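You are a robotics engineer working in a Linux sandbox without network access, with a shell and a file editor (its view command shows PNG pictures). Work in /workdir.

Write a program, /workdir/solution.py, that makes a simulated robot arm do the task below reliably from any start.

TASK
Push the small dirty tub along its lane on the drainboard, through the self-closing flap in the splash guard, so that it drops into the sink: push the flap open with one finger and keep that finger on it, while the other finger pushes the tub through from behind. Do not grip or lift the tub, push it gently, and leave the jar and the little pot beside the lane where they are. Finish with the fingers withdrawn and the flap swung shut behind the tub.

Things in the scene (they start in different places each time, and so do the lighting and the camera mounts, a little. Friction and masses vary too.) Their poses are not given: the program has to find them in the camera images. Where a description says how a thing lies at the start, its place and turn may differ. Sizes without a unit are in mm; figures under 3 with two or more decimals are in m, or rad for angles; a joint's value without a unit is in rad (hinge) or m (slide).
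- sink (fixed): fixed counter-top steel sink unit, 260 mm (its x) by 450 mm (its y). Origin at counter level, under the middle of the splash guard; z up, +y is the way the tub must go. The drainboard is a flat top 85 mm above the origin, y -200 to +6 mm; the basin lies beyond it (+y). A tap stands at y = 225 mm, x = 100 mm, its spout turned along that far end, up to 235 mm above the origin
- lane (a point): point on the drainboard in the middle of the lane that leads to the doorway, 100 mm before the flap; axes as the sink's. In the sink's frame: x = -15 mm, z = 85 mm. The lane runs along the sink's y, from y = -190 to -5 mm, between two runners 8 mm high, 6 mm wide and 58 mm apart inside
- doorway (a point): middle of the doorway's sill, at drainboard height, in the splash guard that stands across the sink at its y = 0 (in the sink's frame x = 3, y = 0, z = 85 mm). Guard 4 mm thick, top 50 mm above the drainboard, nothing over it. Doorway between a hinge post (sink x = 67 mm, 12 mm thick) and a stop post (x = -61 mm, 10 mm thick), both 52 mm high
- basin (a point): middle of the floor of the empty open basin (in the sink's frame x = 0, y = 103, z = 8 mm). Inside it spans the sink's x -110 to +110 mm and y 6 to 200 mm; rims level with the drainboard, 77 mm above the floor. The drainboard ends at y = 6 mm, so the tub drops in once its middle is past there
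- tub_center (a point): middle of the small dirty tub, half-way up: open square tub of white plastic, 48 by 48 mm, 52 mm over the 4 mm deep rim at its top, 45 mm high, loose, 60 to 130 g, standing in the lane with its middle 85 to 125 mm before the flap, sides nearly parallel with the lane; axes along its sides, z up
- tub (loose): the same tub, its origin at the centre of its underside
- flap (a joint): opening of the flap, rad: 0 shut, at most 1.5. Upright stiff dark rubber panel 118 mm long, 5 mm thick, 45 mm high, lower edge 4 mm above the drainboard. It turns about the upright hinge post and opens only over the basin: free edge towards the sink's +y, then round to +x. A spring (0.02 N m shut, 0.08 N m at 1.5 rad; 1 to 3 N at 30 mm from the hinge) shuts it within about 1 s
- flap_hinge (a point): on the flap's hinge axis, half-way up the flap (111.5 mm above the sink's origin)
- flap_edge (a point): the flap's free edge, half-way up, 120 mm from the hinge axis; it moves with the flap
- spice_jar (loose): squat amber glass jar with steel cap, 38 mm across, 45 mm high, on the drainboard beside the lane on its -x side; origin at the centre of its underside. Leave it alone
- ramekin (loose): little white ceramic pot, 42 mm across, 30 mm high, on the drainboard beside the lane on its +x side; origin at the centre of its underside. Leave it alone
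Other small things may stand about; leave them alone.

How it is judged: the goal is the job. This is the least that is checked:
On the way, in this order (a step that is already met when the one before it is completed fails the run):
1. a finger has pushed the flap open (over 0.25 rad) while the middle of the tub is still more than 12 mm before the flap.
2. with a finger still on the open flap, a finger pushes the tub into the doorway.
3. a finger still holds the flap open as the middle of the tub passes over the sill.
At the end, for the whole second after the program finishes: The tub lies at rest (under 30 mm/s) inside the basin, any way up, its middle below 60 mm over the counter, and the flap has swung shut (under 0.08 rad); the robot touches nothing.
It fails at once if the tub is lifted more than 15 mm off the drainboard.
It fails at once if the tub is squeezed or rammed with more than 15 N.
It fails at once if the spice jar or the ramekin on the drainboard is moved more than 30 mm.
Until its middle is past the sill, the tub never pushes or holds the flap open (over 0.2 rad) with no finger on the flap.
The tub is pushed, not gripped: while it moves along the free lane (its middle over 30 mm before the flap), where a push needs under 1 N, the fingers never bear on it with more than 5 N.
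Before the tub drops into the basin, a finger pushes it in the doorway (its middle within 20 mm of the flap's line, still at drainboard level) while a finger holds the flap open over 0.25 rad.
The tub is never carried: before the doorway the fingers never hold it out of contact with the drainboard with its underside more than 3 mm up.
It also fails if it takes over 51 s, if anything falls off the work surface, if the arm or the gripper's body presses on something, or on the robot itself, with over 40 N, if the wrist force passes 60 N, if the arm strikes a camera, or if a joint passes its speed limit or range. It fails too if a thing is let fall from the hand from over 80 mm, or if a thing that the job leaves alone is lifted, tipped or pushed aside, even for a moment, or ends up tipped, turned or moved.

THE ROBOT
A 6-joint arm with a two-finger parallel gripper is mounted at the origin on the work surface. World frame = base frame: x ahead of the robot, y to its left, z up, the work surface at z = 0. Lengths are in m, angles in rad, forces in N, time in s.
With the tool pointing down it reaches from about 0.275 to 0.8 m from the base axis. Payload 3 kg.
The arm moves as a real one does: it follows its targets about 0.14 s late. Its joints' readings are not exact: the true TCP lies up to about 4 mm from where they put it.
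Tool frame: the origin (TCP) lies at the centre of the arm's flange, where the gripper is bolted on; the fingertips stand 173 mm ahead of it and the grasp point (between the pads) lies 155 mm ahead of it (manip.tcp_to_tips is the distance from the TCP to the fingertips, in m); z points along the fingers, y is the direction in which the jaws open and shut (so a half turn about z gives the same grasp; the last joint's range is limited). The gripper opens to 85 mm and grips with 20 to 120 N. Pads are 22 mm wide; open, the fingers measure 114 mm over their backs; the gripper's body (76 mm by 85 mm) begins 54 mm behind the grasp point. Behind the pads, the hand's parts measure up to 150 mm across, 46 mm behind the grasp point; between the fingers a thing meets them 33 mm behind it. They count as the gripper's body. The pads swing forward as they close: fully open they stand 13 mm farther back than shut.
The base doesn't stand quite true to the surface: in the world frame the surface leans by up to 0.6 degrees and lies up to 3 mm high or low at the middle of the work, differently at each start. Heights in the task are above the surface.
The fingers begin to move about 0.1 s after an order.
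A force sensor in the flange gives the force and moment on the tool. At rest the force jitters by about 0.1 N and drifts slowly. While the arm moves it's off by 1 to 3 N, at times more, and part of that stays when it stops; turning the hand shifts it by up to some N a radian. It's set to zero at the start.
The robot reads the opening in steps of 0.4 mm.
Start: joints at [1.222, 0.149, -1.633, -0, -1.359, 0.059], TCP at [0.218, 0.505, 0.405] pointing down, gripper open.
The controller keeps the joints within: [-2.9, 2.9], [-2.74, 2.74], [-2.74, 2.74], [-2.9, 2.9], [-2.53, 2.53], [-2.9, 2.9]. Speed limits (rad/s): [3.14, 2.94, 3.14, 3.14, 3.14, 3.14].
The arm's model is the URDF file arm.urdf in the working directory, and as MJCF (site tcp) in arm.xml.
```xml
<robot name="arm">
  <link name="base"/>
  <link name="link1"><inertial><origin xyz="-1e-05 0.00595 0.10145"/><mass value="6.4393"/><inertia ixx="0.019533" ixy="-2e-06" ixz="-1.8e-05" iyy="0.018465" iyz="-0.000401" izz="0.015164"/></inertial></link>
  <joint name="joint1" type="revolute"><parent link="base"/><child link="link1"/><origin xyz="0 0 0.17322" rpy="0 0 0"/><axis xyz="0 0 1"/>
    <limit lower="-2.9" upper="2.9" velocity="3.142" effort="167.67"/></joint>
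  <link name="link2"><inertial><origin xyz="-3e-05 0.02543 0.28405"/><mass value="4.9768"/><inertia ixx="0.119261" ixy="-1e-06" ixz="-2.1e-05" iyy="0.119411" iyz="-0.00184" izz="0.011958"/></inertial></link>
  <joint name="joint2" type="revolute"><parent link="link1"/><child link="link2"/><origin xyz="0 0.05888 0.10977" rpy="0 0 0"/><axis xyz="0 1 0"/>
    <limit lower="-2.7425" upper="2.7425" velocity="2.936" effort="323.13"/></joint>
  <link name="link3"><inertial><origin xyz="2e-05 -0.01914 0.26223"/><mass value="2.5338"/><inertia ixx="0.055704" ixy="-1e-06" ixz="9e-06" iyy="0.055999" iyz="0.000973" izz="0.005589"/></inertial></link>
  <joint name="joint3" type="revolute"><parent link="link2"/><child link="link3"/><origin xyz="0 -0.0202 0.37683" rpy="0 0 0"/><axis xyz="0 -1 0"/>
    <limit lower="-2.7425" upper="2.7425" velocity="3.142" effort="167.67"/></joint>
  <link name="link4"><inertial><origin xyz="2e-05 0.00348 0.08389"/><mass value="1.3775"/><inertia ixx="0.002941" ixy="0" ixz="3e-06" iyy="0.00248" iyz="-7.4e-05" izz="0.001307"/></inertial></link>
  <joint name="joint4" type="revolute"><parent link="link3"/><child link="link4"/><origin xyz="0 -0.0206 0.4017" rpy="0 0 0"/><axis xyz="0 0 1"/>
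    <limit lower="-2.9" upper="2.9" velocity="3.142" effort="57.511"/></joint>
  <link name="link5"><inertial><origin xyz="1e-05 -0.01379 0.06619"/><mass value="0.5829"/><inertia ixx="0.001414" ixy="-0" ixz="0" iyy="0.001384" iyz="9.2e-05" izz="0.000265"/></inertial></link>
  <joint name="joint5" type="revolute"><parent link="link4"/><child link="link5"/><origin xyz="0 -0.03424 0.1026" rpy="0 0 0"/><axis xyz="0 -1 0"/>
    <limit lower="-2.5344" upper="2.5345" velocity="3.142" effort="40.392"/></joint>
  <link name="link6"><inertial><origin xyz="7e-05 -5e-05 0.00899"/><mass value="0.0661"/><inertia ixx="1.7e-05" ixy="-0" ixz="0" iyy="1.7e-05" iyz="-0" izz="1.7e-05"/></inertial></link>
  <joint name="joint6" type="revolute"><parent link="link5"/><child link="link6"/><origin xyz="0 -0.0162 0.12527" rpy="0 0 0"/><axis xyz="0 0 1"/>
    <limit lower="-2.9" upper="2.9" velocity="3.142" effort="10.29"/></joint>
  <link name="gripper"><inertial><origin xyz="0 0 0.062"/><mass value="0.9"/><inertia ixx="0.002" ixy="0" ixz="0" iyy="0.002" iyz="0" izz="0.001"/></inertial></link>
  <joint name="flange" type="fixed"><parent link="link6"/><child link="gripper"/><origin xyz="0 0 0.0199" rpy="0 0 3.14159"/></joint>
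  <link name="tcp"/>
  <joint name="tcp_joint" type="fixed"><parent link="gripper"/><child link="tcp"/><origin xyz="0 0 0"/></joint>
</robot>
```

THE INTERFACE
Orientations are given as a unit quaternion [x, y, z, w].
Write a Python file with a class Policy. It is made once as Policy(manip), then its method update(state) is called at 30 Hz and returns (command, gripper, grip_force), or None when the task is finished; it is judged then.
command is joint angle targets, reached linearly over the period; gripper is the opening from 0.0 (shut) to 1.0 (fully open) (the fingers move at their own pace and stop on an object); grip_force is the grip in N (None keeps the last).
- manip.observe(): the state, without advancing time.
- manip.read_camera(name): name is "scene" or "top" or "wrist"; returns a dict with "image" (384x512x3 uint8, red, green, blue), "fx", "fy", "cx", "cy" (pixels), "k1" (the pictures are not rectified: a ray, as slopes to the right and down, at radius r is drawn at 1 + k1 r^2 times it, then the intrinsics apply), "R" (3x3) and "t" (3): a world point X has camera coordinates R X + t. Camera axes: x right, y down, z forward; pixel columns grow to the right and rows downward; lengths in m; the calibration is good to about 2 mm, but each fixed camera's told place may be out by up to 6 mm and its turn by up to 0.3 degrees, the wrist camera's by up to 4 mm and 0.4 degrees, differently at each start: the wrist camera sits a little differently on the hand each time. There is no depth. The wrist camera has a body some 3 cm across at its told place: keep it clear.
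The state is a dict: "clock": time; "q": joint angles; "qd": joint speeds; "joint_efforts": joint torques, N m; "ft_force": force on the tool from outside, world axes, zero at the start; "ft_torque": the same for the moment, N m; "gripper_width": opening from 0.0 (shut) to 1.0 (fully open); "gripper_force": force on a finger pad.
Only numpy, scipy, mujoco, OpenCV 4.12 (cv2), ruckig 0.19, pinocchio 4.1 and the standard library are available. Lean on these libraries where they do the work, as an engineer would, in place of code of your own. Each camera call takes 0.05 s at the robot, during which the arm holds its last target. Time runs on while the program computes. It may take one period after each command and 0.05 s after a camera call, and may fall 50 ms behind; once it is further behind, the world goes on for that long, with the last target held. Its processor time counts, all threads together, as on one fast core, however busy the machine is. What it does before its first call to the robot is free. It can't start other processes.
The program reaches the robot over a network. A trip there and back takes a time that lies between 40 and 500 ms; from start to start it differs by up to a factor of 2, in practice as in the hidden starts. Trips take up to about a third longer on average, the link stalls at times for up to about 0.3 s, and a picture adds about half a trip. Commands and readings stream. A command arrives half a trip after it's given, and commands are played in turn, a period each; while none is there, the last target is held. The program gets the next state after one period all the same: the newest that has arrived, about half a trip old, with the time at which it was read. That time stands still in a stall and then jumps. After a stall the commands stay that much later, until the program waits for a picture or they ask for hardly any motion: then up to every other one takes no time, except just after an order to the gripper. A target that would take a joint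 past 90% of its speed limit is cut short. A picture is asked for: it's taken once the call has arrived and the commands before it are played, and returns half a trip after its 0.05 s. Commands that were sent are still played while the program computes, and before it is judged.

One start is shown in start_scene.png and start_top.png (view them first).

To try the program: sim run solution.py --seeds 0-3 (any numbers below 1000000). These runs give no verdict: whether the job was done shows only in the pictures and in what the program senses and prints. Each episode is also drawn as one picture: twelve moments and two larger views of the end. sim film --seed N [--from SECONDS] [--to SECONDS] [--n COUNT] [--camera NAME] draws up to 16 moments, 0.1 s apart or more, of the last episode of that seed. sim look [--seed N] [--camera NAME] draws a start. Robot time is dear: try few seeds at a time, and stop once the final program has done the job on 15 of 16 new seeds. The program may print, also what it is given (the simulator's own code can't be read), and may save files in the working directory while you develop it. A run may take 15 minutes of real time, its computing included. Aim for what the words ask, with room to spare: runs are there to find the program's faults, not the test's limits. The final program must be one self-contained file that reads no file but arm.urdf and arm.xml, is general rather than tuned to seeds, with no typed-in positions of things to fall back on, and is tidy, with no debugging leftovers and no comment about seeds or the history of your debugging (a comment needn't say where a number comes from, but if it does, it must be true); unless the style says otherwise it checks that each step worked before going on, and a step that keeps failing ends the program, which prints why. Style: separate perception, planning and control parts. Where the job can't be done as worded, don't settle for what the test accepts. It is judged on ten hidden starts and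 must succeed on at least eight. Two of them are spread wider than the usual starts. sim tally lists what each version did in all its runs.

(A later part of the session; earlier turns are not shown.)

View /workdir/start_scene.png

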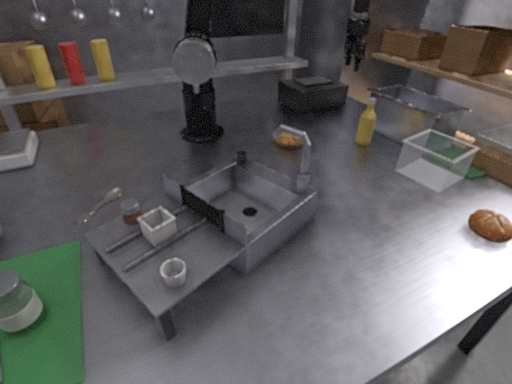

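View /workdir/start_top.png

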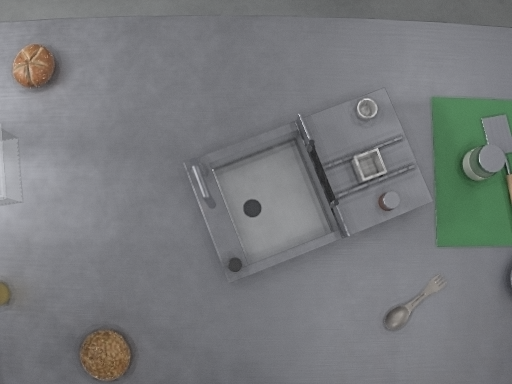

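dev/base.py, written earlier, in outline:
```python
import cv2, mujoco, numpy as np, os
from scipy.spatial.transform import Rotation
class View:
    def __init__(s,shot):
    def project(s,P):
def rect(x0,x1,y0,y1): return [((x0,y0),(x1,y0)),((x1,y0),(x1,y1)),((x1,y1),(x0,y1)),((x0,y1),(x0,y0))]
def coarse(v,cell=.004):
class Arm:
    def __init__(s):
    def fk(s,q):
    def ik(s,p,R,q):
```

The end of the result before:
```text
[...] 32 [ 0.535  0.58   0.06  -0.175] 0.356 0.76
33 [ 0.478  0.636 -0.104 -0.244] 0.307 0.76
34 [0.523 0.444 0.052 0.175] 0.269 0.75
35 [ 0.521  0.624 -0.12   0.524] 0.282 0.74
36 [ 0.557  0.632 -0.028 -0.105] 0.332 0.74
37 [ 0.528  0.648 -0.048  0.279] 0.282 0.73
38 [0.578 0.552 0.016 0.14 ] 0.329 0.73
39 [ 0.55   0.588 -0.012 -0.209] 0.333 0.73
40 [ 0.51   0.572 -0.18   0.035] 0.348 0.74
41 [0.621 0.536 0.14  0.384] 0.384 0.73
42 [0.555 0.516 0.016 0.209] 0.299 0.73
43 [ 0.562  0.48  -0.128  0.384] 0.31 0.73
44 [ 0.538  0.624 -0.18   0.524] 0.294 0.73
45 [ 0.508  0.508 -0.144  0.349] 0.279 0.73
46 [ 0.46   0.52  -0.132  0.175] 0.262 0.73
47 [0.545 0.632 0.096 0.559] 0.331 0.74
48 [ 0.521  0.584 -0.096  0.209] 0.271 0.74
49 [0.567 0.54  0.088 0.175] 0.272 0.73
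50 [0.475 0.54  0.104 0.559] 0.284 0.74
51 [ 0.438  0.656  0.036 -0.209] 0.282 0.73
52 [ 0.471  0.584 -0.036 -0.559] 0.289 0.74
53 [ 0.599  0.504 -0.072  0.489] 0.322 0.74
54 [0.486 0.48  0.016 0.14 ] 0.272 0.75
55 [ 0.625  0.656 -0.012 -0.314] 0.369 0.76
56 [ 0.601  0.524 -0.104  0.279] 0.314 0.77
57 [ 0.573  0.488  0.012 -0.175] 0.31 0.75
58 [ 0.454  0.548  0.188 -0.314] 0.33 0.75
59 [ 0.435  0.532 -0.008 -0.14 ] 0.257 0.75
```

```bash
cd /workdir; cat dev/base.py > dev/cap1.py; cat >> dev/cap1.py <<'E'
import pickle
class Policy:
    def __init__(s,m): s.m=m; s.A=Arm(); s.g=s.run()
    def update(s,st):
        s.st=st; q=next(s.g,None)
        return None if q is None else (q,1.0,20)
    def go(s,p,R,T):
        q1=s.A.ik(p,R,s.q); n=int(T*30)
        for u in np.arange(1,n+1)/n: yield s.q+(q1-s.q)*(10*u**3-15*u**4+6*u**5)
        s.q=q1
        for _ in range(12): yield q1
    def run(s):
        s.q=s.st['q'].copy(); D={'top':s.m.read_camera('top'),'scene':s.m.read_camera('scene')}
        o=coarse(View(D['top'])); b=o[o[:,0].argmax()]; D['b']=b; print(b)
        S=Rotation.from_euler('z',b[3]).as_matrix(); O=np.array([b[1],b[2],0])
        p,R=s.A.fk(s.q); yield from s.go(p+[0,0,.08],R,1)
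        Rt=lambda a:S@Rotation.from_euler('z',a).as_matrix()@np.diag([1,-1,-1.])
        yield from s.go(O+S@[-.015,-.06,.48],Rt(0),2.5)
        D['w']=[]
        for a,z in((0,.37),(1.5,.37),(-1.5,.37),(0,.32)):
            yield from s.go(O+S@[-.015,-.06,z],Rt(a),2.6 if a<0 else 1.6)
            D['w'].append((s.m.read_camera('wrist'),s.m.observe(),s.q))
        pickle.dump(D,open('/workdir/dev/c1_%d.pkl'%(int(D['top']['image'].sum())%100000),'wb'))
E
sim run dev/cap1.py --seeds 5,28,50; cd dev; python3 -c "
import pickle,glob,cv2,numpy as np
cv2.imwrite('m.png',np.vstack([np.hstack([w[0]['image'][...,::-1] for w in pickle.load(open(f,'rb'))['w']]) for f in sorted(glob.glob('c1_*'))]))"
```

View /workdir/dev/m.png

```text
seed 5: ran (16.84 s, 0.84 s of it while the program computed)
  peaks (forces smoothed over 0.04 s; joint_speed as a share of its limit): {'wrist_N': 0.59, 'joint_speed': 0.67}
  printed:
    [ 0.61389095  0.58        0.124      -0.2443461 ]
seed 28: ran (17.05 s, 0.84 s of it while the program computed)
  peaks (forces smoothed over 0.04 s; joint_speed as a share of its limit): {'wrist_N': 0.64, 'joint_speed': 0.67}
  printed:
    [ 0.4356426   0.604       0.004      -0.52359878]
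seed 50: ran (16.7 s, 0.84 s of it while the program computed)
  peaks (forces smoothed over 0.04 s; joint_speed as a share of its limit): {'wrist_N': 0.73, 'joint_speed': 0.67}
  printed:
    [0.51421261 0.556      0.128      0.52359878]
seed 5 drawn, picture: /workdir/pics/film_4_5.png
seed 28 drawn, picture: /workdir/pics/film_4_28.png
seed 50 drawn, picture: /workdir/pics/film_4_50.png
3 run
```

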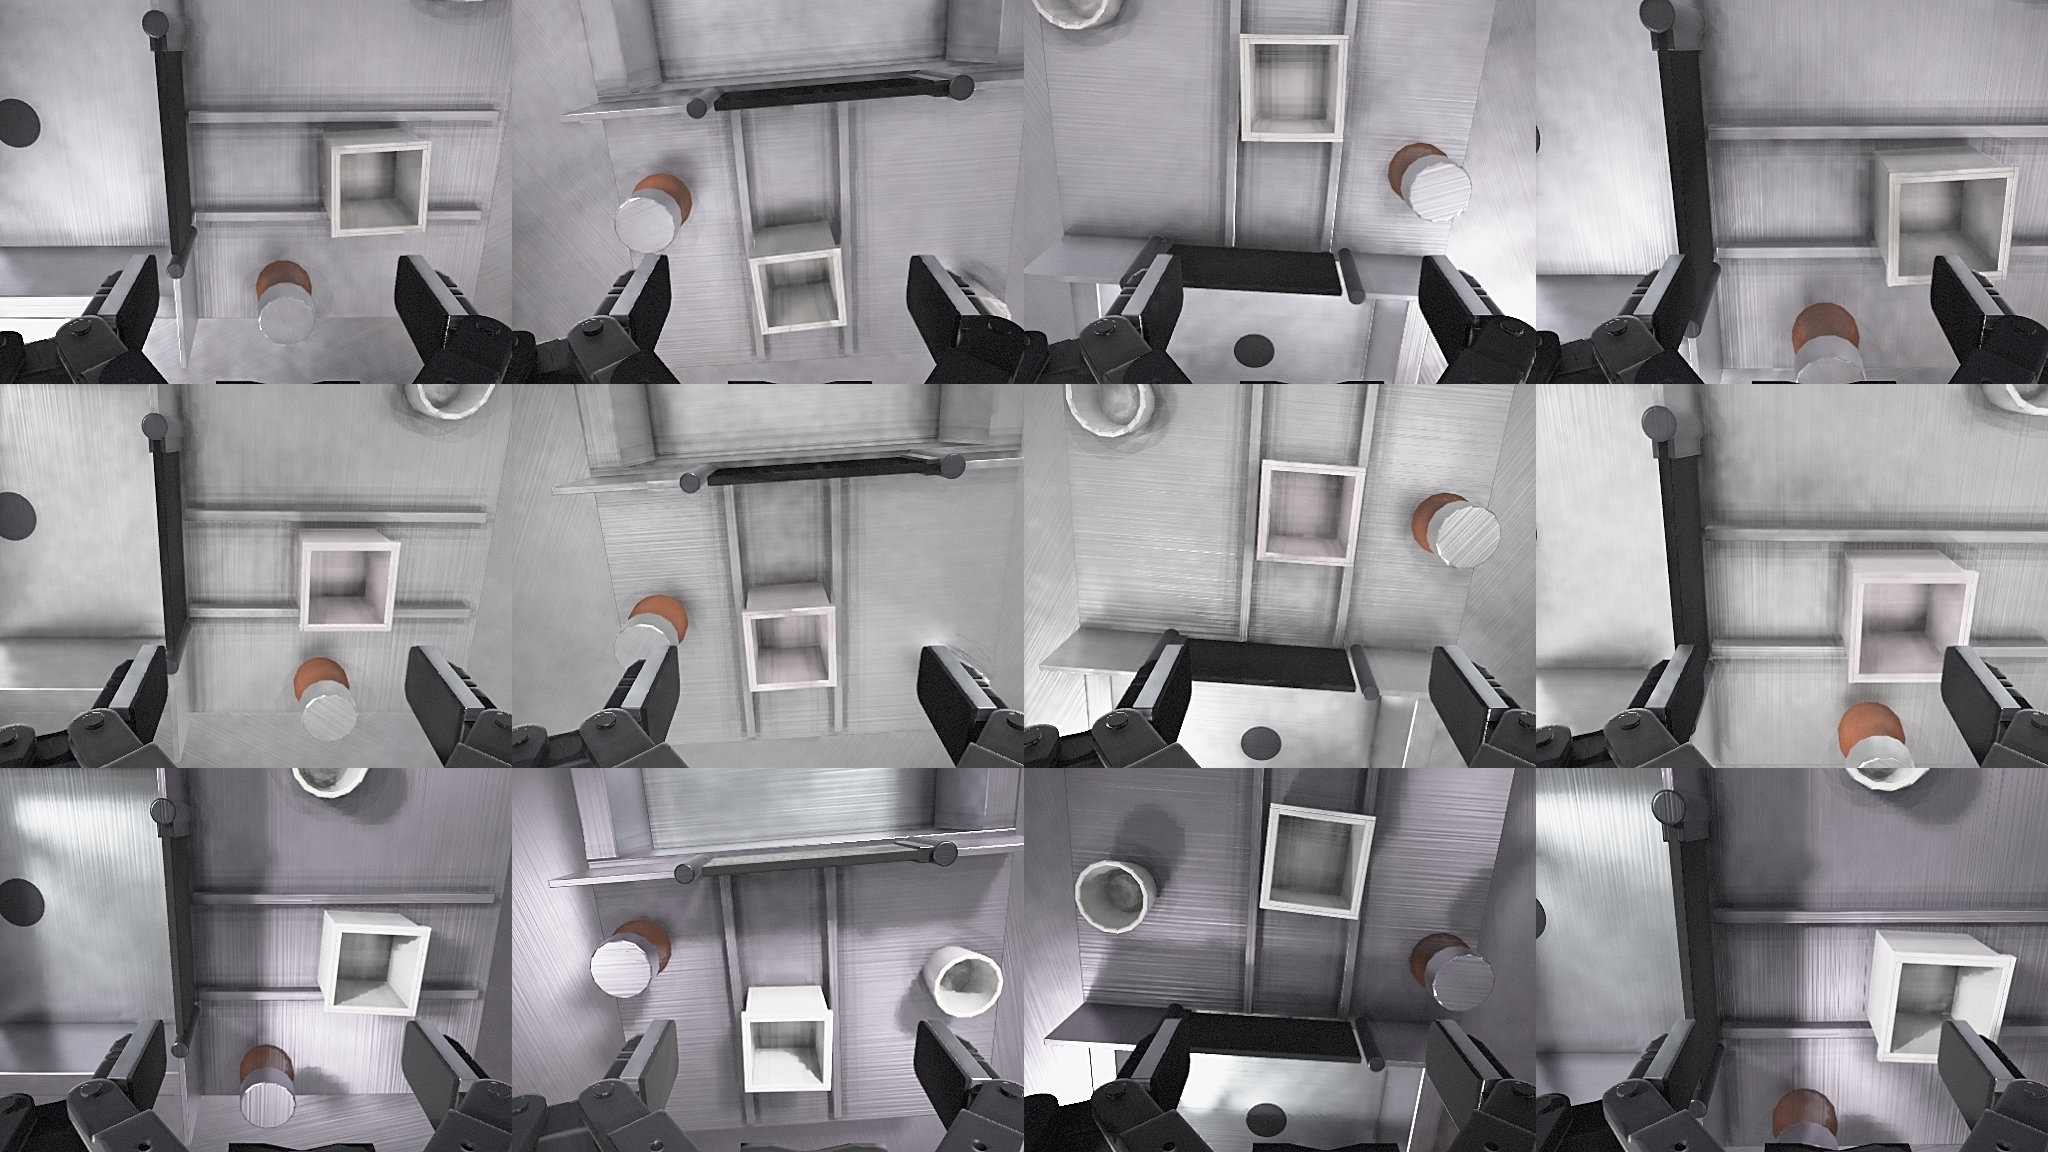

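```bash
cd /workdir; cat > dev/p1.py <<'E'
"""Push the tub along its lane and through the self-closing flap into the sink.

The open hand straddles the tub with its jaws in line with the lane and moves
towards the basin: the leading finger opens the flap and holds it, the trailing
finger pushes the tub from behind.

Parts: geometry, perception, planning, control.  Units are m, rad, s and N.
"""
import os
from dataclasses import dataclass

import cv2
import mujoco
import numpy as np
from ruckig import InputParameter, Ruckig, Trajectory
from scipy.ndimage import map_coordinates
from scipy.optimize import least_squares, minimize
from scipy.spatial.transform import Rotation

MM = 1e-3


class StepFailed(Exception):
    """A step did not work; the message says why."""


# ------------------------------------------------------------------ geometry

# The sink unit, in its own frame.
BOARD_Z = 85 * MM
OUTLINE = np.array([-130, 130, -200, 250]) * MM      # x from, x to, y from, y to
BASIN = np.array([-110, 110, 6, 200]) * MM
BASIN_FLOOR_Z = 8 * MM
BRINK_Y = BASIN[2]
LANE_X = -15 * MM
RUNNER_EDGES_X = LANE_X + np.array([-35, -29, 29, 35]) * MM
RUNNER_Y = np.array([-190, -5]) * MM
RUNNER_TOP_Z = BOARD_Z + 8 * MM
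HINGE_X, HINGE_RADIUS = 67 * MM, 6 * MM
STOP_X, STOP_RADIUS = -61 * MM, 5 * MM
POST_TOP_Z = BOARD_Z + 52 * MM
FLAP_REACH, FLAP_THICKNESS = 120 * MM, 5 * MM
FLAP_BOTTOM_Z, FLAP_TOP_Z = BOARD_Z + 4 * MM, BOARD_Z + 49 * MM
TAP_TOP_Z = 235 * MM

# The tub: half widths of its body, its rim and its mouth.
TUB_HALF, RIM_HALF, MOUTH_HALF = 24 * MM, 26 * MM, 22 * MM
RIM_Z = BOARD_Z + 45 * MM

# The fully open hand, in the tool frame.
TIP_Z = 160 * MM
JAW_HALF = 42.5 * MM
PAD_HALF_WIDTH, PAD_THICKNESS = 11 * MM, 7 * MM


@dataclass
class Pose:
    """A rigid frame; calling it maps points from that frame to its parent."""
    p: np.ndarray
    R: np.ndarray

    @staticmethod
    def upright(x, y, z, yaw):
        c, s = np.cos(yaw), np.sin(yaw)
        return Pose(np.array([x, y, z]), np.array([[c, -s, 0], [s, c, 0], [0, 0, 1]]))

    def __call__(self, points):
        return np.asarray(points) @ self.R.T + self.p

    def __matmul__(self, other):
        return Pose(self(other.p), self.R @ other.R)

    @property
    def yaw(self):
        return np.arctan2(self.R[1, 0], self.R[0, 0])


# ---------------------------------------------------------------- perception
# A shape is an array (n, 2, 3) of short edge pieces, each a pair of points.

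def polyline(corners, spacing=2 * MM):
    pieces = []
    for a, b in zip(corners[:-1], corners[1:]):
        count = max(1, round(np.linalg.norm(np.subtract(b, a)) / spacing))
        points = np.linspace(a, b, count + 1)
        pieces.append(np.stack([points[:-1], points[1:]], axis=1))
    return np.concatenate(pieces)


def rectangle(x0, x1, y0, y1, z, spacing=3 * MM):
    return polyline([(x0, y0, z), (x1, y0, z), (x1, y1, z), (x0, y1, z), (x0, y0, z)], spacing)


def circle(x, y, z, radius):
    return polyline([(x + radius * np.cos(a), y + radius * np.sin(a), z)
                     for a in np.linspace(0, 2 * np.pi, 41)])


RUNNERS_SHAPE = np.concatenate([
    polyline([(x, y, RUNNER_TOP_Z) for y in RUNNER_Y], 6 * MM) for x in RUNNER_EDGES_X])
SINK_SHAPE = np.concatenate([
    RUNNERS_SHAPE, rectangle(*OUTLINE, BOARD_Z, 6 * MM), rectangle(*BASIN, BOARD_Z, 6 * MM)])
DOORWAY_SHAPE = np.concatenate([
    RUNNERS_SHAPE,
    circle(HINGE_X, 0, POST_TOP_Z, HINGE_RADIUS),
    circle(STOP_X, 0, POST_TOP_Z, STOP_RADIUS),
    *[polyline([(HINGE_X - FLAP_REACH, y, z), (HINGE_X - 2 * HINGE_RADIUS, y, z)], 3 * MM)
      for y, z in ((FLAP_THICKNESS / 2, FLAP_TOP_Z), (-FLAP_THICKNESS / 2, FLAP_BOTTOM_Z))]])
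RIM_SHAPE = np.concatenate([rectangle(-h, h, -h, h, RIM_Z) for h in (RIM_HALF, MOUTH_HALF)])
PADS_SHAPE = np.concatenate([
    polyline([(PAD_HALF_WIDTH, side * (JAW_HALF + PAD_THICKNESS), TIP_Z),
              (PAD_HALF_WIDTH, side * JAW_HALF, TIP_Z),
              (-PAD_HALF_WIDTH, side * JAW_HALF, TIP_Z),
              (-PAD_HALF_WIDTH, side * JAW_HALF, TIP_Z - 20 * MM)], 1 * MM)
    for side in (-1, 1)])


def steps(reach, step):
    """Values from -reach to +reach."""
    count = round(reach / step)
    return np.arange(-count, count + 1) * step


def grid(*axes):
    return np.stack(np.meshgrid(*axes), axis=-1).reshape(-1, len(axes))


def sample(image, pixels, outside=0.0):
    return map_coordinates(image, [pixels[..., 1], pixels[..., 0]], order=1, cval=outside)


class View:
    """One picture, as log brightness, with its camera model."""

    def __init__(self, shot, camera_shift=(0, 0, 0)):
        self.R = np.asarray(shot["R"], float)
        self.t = np.asarray(shot["t"], float) - self.R @ camera_shift
        self.focal = np.array([shot["fx"], shot["fy"]])
        self.centre = np.array([shot["cx"], shot["cy"]])
        self.k1 = shot["k1"]
        gray = cv2.cvtColor(np.asarray(shot["image"]), cv2.COLOR_RGB2GRAY)
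        self.brightness = np.log(gray.astype(np.float32) + 20)
        self._gradients = {}

    def project(self, points):
        local = points @ self.R.T + self.t
        slopes = local[..., :2] / local[..., 2:]
        r2 = np.sum(slopes ** 2, axis=-1, keepdims=True)
        return slopes * (1 + self.k1 * r2) * self.focal + self.centre

    def edge_support(self, shapes, blur):
        """How well picture edges follow shapes (..., n, 2, 3) in the world, from 0 to 1."""
        if blur not in self._gradients:
            smooth = cv2.GaussianBlur(self.brightness, (0, 0), blur)
            self._gradients[blur] = [g * blur for g in np.gradient(smooth)]
        ends = self.project(shapes)
        along = ends[..., 1, :] - ends[..., 0, :]
        along /= np.linalg.norm(along, axis=-1, keepdims=True)
        gy, gx = (sample(g, ends.mean(axis=-2)) for g in self._gradients[blur])
        across = gx * along[..., 1] - gy * along[..., 0]
        strength = np.hypot(gx, gy) + 1e-9
        return np.mean(across ** 2 / (strength * (strength + 0.03)), axis=-1)


def fit_shape(view, shape, frame, shifts, turns, free):
    """Lay a shape, given in `frame`, on the picture's edges.

    Tries every shift with every turn, then polishes the best few in the `free`
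    ones of (x, y, z, yaw).  Returns the pose within `frame` and its support.
    """
    trials = []
    for turn in turns:
        turned = Pose.upright(0, 0, 0, turn)(shape)
        support = view.edge_support(frame(turned + shifts[:, None, None]), blur=1.8)
        trials += [(support[i], np.append(shifts[i], turn)) for i in np.argsort(support)[-4:]]
    trials.sort(key=lambda trial: -trial[0])
    basis = np.diag([MM, MM, MM, 0.01])[list(free)]
    simplex = np.vstack([np.zeros(len(free)), np.eye(len(free))])

    def cost(change, start, blur):
        return -view.edge_support(frame(Pose.upright(*(start + change @ basis))(shape)), blur)

    fits = []
    for _, values in trials[:4]:
        for blur in (1.8, 0.9):
            best = minimize(cost, simplex[0], (values, blur), method="Nelder-Mead",
                            options=dict(initial_simplex=simplex * blur, xatol=0.1, fatol=1e-3))
            values = values + best.x @ basis
        fits.append((Pose.upright(*values), -best.fun))
    return max(fits, key=lambda fit: fit[1])
E
cat > dev/t2.py <<'E'
from p1 import *
from base import Arm
import pickle,glob,time
A=Arm();rows=[]
np.set_printoptions(precision=1,suppress=True)
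def draw(im,v,sh,c):
    for a,b in v.project(sh): cv2.circle(im,tuple((((a+b)/2+.5)*2-.5).round().astype(int).tolist()),1,c,-1)
for f in sorted(glob.glob('c1_*')):
    D=pickle.load(open(f,'rb'));b=D['b'];S=Pose.upright(b[1],b[2],0,b[3])
    d,s=fit_shape(View(D['top']),SINK_SHAPE,S,grid(steps(.004,.002),steps(.004,.002),[0]),steps(.02,.02),(0,1,3));S=S@d
    print('top',S.p*1e3,np.degrees(S.yaw),s);row=[]
    for w,st,q in D['w']:
        t=time.process_time()
        T=Pose(*A.fk(st['q']))
        m,ms=fit_shape(View(w),PADS_SHAPE,T,grid(*[steps(.006,.0015)]*3),[0],(0,1,2))
        v=View(w,-T.R@m.p)
        d,s=fit_shape(v,DOORWAY_SHAPE,S,grid(steps(.021,.0015),steps(.021,.0015),[0]),steps(.02,.02),(0,1,2,3));S2=S@d
        tb,ts=fit_shape(v,RIM_SHAPE,S2,grid(LANE_X+steps(.006,.0015),-.105+steps(.05,.0015),[0]),steps(.2,.05),(0,1,3))
        print('mount',m.p*1e3,'%.2f'%ms,'sink',S2.p*1e3,'%.2f %.2f'%(np.degrees(S2.yaw),s),'tub',tb.p*1e3,'%.1f %.2f'%(np.degrees(tb.yaw),ts),'t%.2f'%(time.process_time()-t), (A.fk(q)[0]-T.p)*1e3)
        im=cv2.resize(w['image'][...,::-1],None,fx=2,fy=2,interpolation=cv2.INTER_CUBIC)
        draw(im,v,T(PADS_SHAPE),(0,255,0));draw(im,v,S2(DOORWAY_SHAPE),(0,0,255));draw(im,v,S2(tb(RIM_SHAPE)),(255,0,0));row.append(im)
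    rows.append(np.hstack(row[:2]))
cv2.imwrite('m.png',np.vstack(rows[1:]))
E
cd dev; python3 t2.py
```

View /workdir/dev/m.png

```text
top [606.5   2.7   0. ] -29.024544634044663 0.5062755933310908
mount [ 1.6 -0.8 -0.6] 0.83 sink [607.3  -5.8  -1.6] -29.61 0.73 tub [ -17.3 -111.9    0. ] 2.9 0.74 t0.88 [ 0.   0.4 -0.1]
mount [ 1.4 -0.8 -0.3] 0.83 sink [607.4  -5.   -0.8] -29.64 0.65 tub [ -17.1 -111.4    0. ] 3.0 0.75 t0.85 [ 0.   0.4 -0.1]
mount [ 1.4 -0.7 -0.3] 0.78 sink [606.2  -6.4  -0.6] -29.71 0.64 tub [ -16.9 -111.4    0. ] 3.1 0.76 t0.84 [ 0.   0.4 -0.1]
mount [ 1.9 -1.2 -1.6] 0.66 sink [606.6  -5.4  -2.6] -29.56 0.64 tub [ -17.5 -112.2    0. ] 2.9 0.65 t0.87 [-0.  -0.3  0.4]
top [552.  125.5   0. ] 29.88741540320676 0.5347322513366285
mount [ 1.   2.5 -1.8] 0.79 sink [556.5 127.1  -3.7] 29.39 0.68 tub [-15.7 -98.4   0. ] 0.6 0.66 t0.88 [-0.1  0.5 -0.1]
mount [-0.1  2.6 -2.3] 0.81 sink [556.6 127.9  -4.9] 29.45 0.59 tub [-16.1 -98.9   0. ] 0.6 0.69 t0.87 [-0.   0.5 -0.1]
mount [-0.2  2.7 -2.1] 0.74 sink [556.9 128.4  -6.2] 29.34 0.63 tub [-16.  -99.9   0. ] 0.2 0.78 t0.86 [-0.   0.5 -0. ]
mount [-0.5  2.9 -1.8] 0.74 sink [557.5 128.7  -5.6] 29.16 0.60 tub [-16.2 -99.8   0. ] 0.7 0.55 t0.86 [ 0.  -0.4  0.4]
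top [579.3 122.6   0. ] -13.97612873659927 0.6280139690496621
mount [3.3 1.8 0.5] 0.76 sink [576.3 118.3  -2.3] -13.92 0.65 tub [ -16.4 -108.7    0. ] -3.0 0.58 t0.84 [-0.1  0.5 -0.1]
mount [3.2 1.8 0.1] 0.73 sink [576.6 118.1  -3.5] -14.09 0.70 tub [ -16.3 -109.3    0. ] -3.0 0.61 t0.84 [-0.   0.5 -0.1]
mount [3.7 1.9 0.4] 0.62 sink [576.7 121.2  -5. ] -13.97 0.63 tub [ -16.3 -110.8    0. ] -3.1 0.86 t0.83 [-0.   0.4 -0.1]
mount [-2.8  5.5  9.3] 0.66 sink [582.6 121.1   5.2] -13.70 0.60 tub [ -16.7 -109.6    0. ] -3.3 0.53 t0.85 [ 0.1 -0.3  0.4]
```

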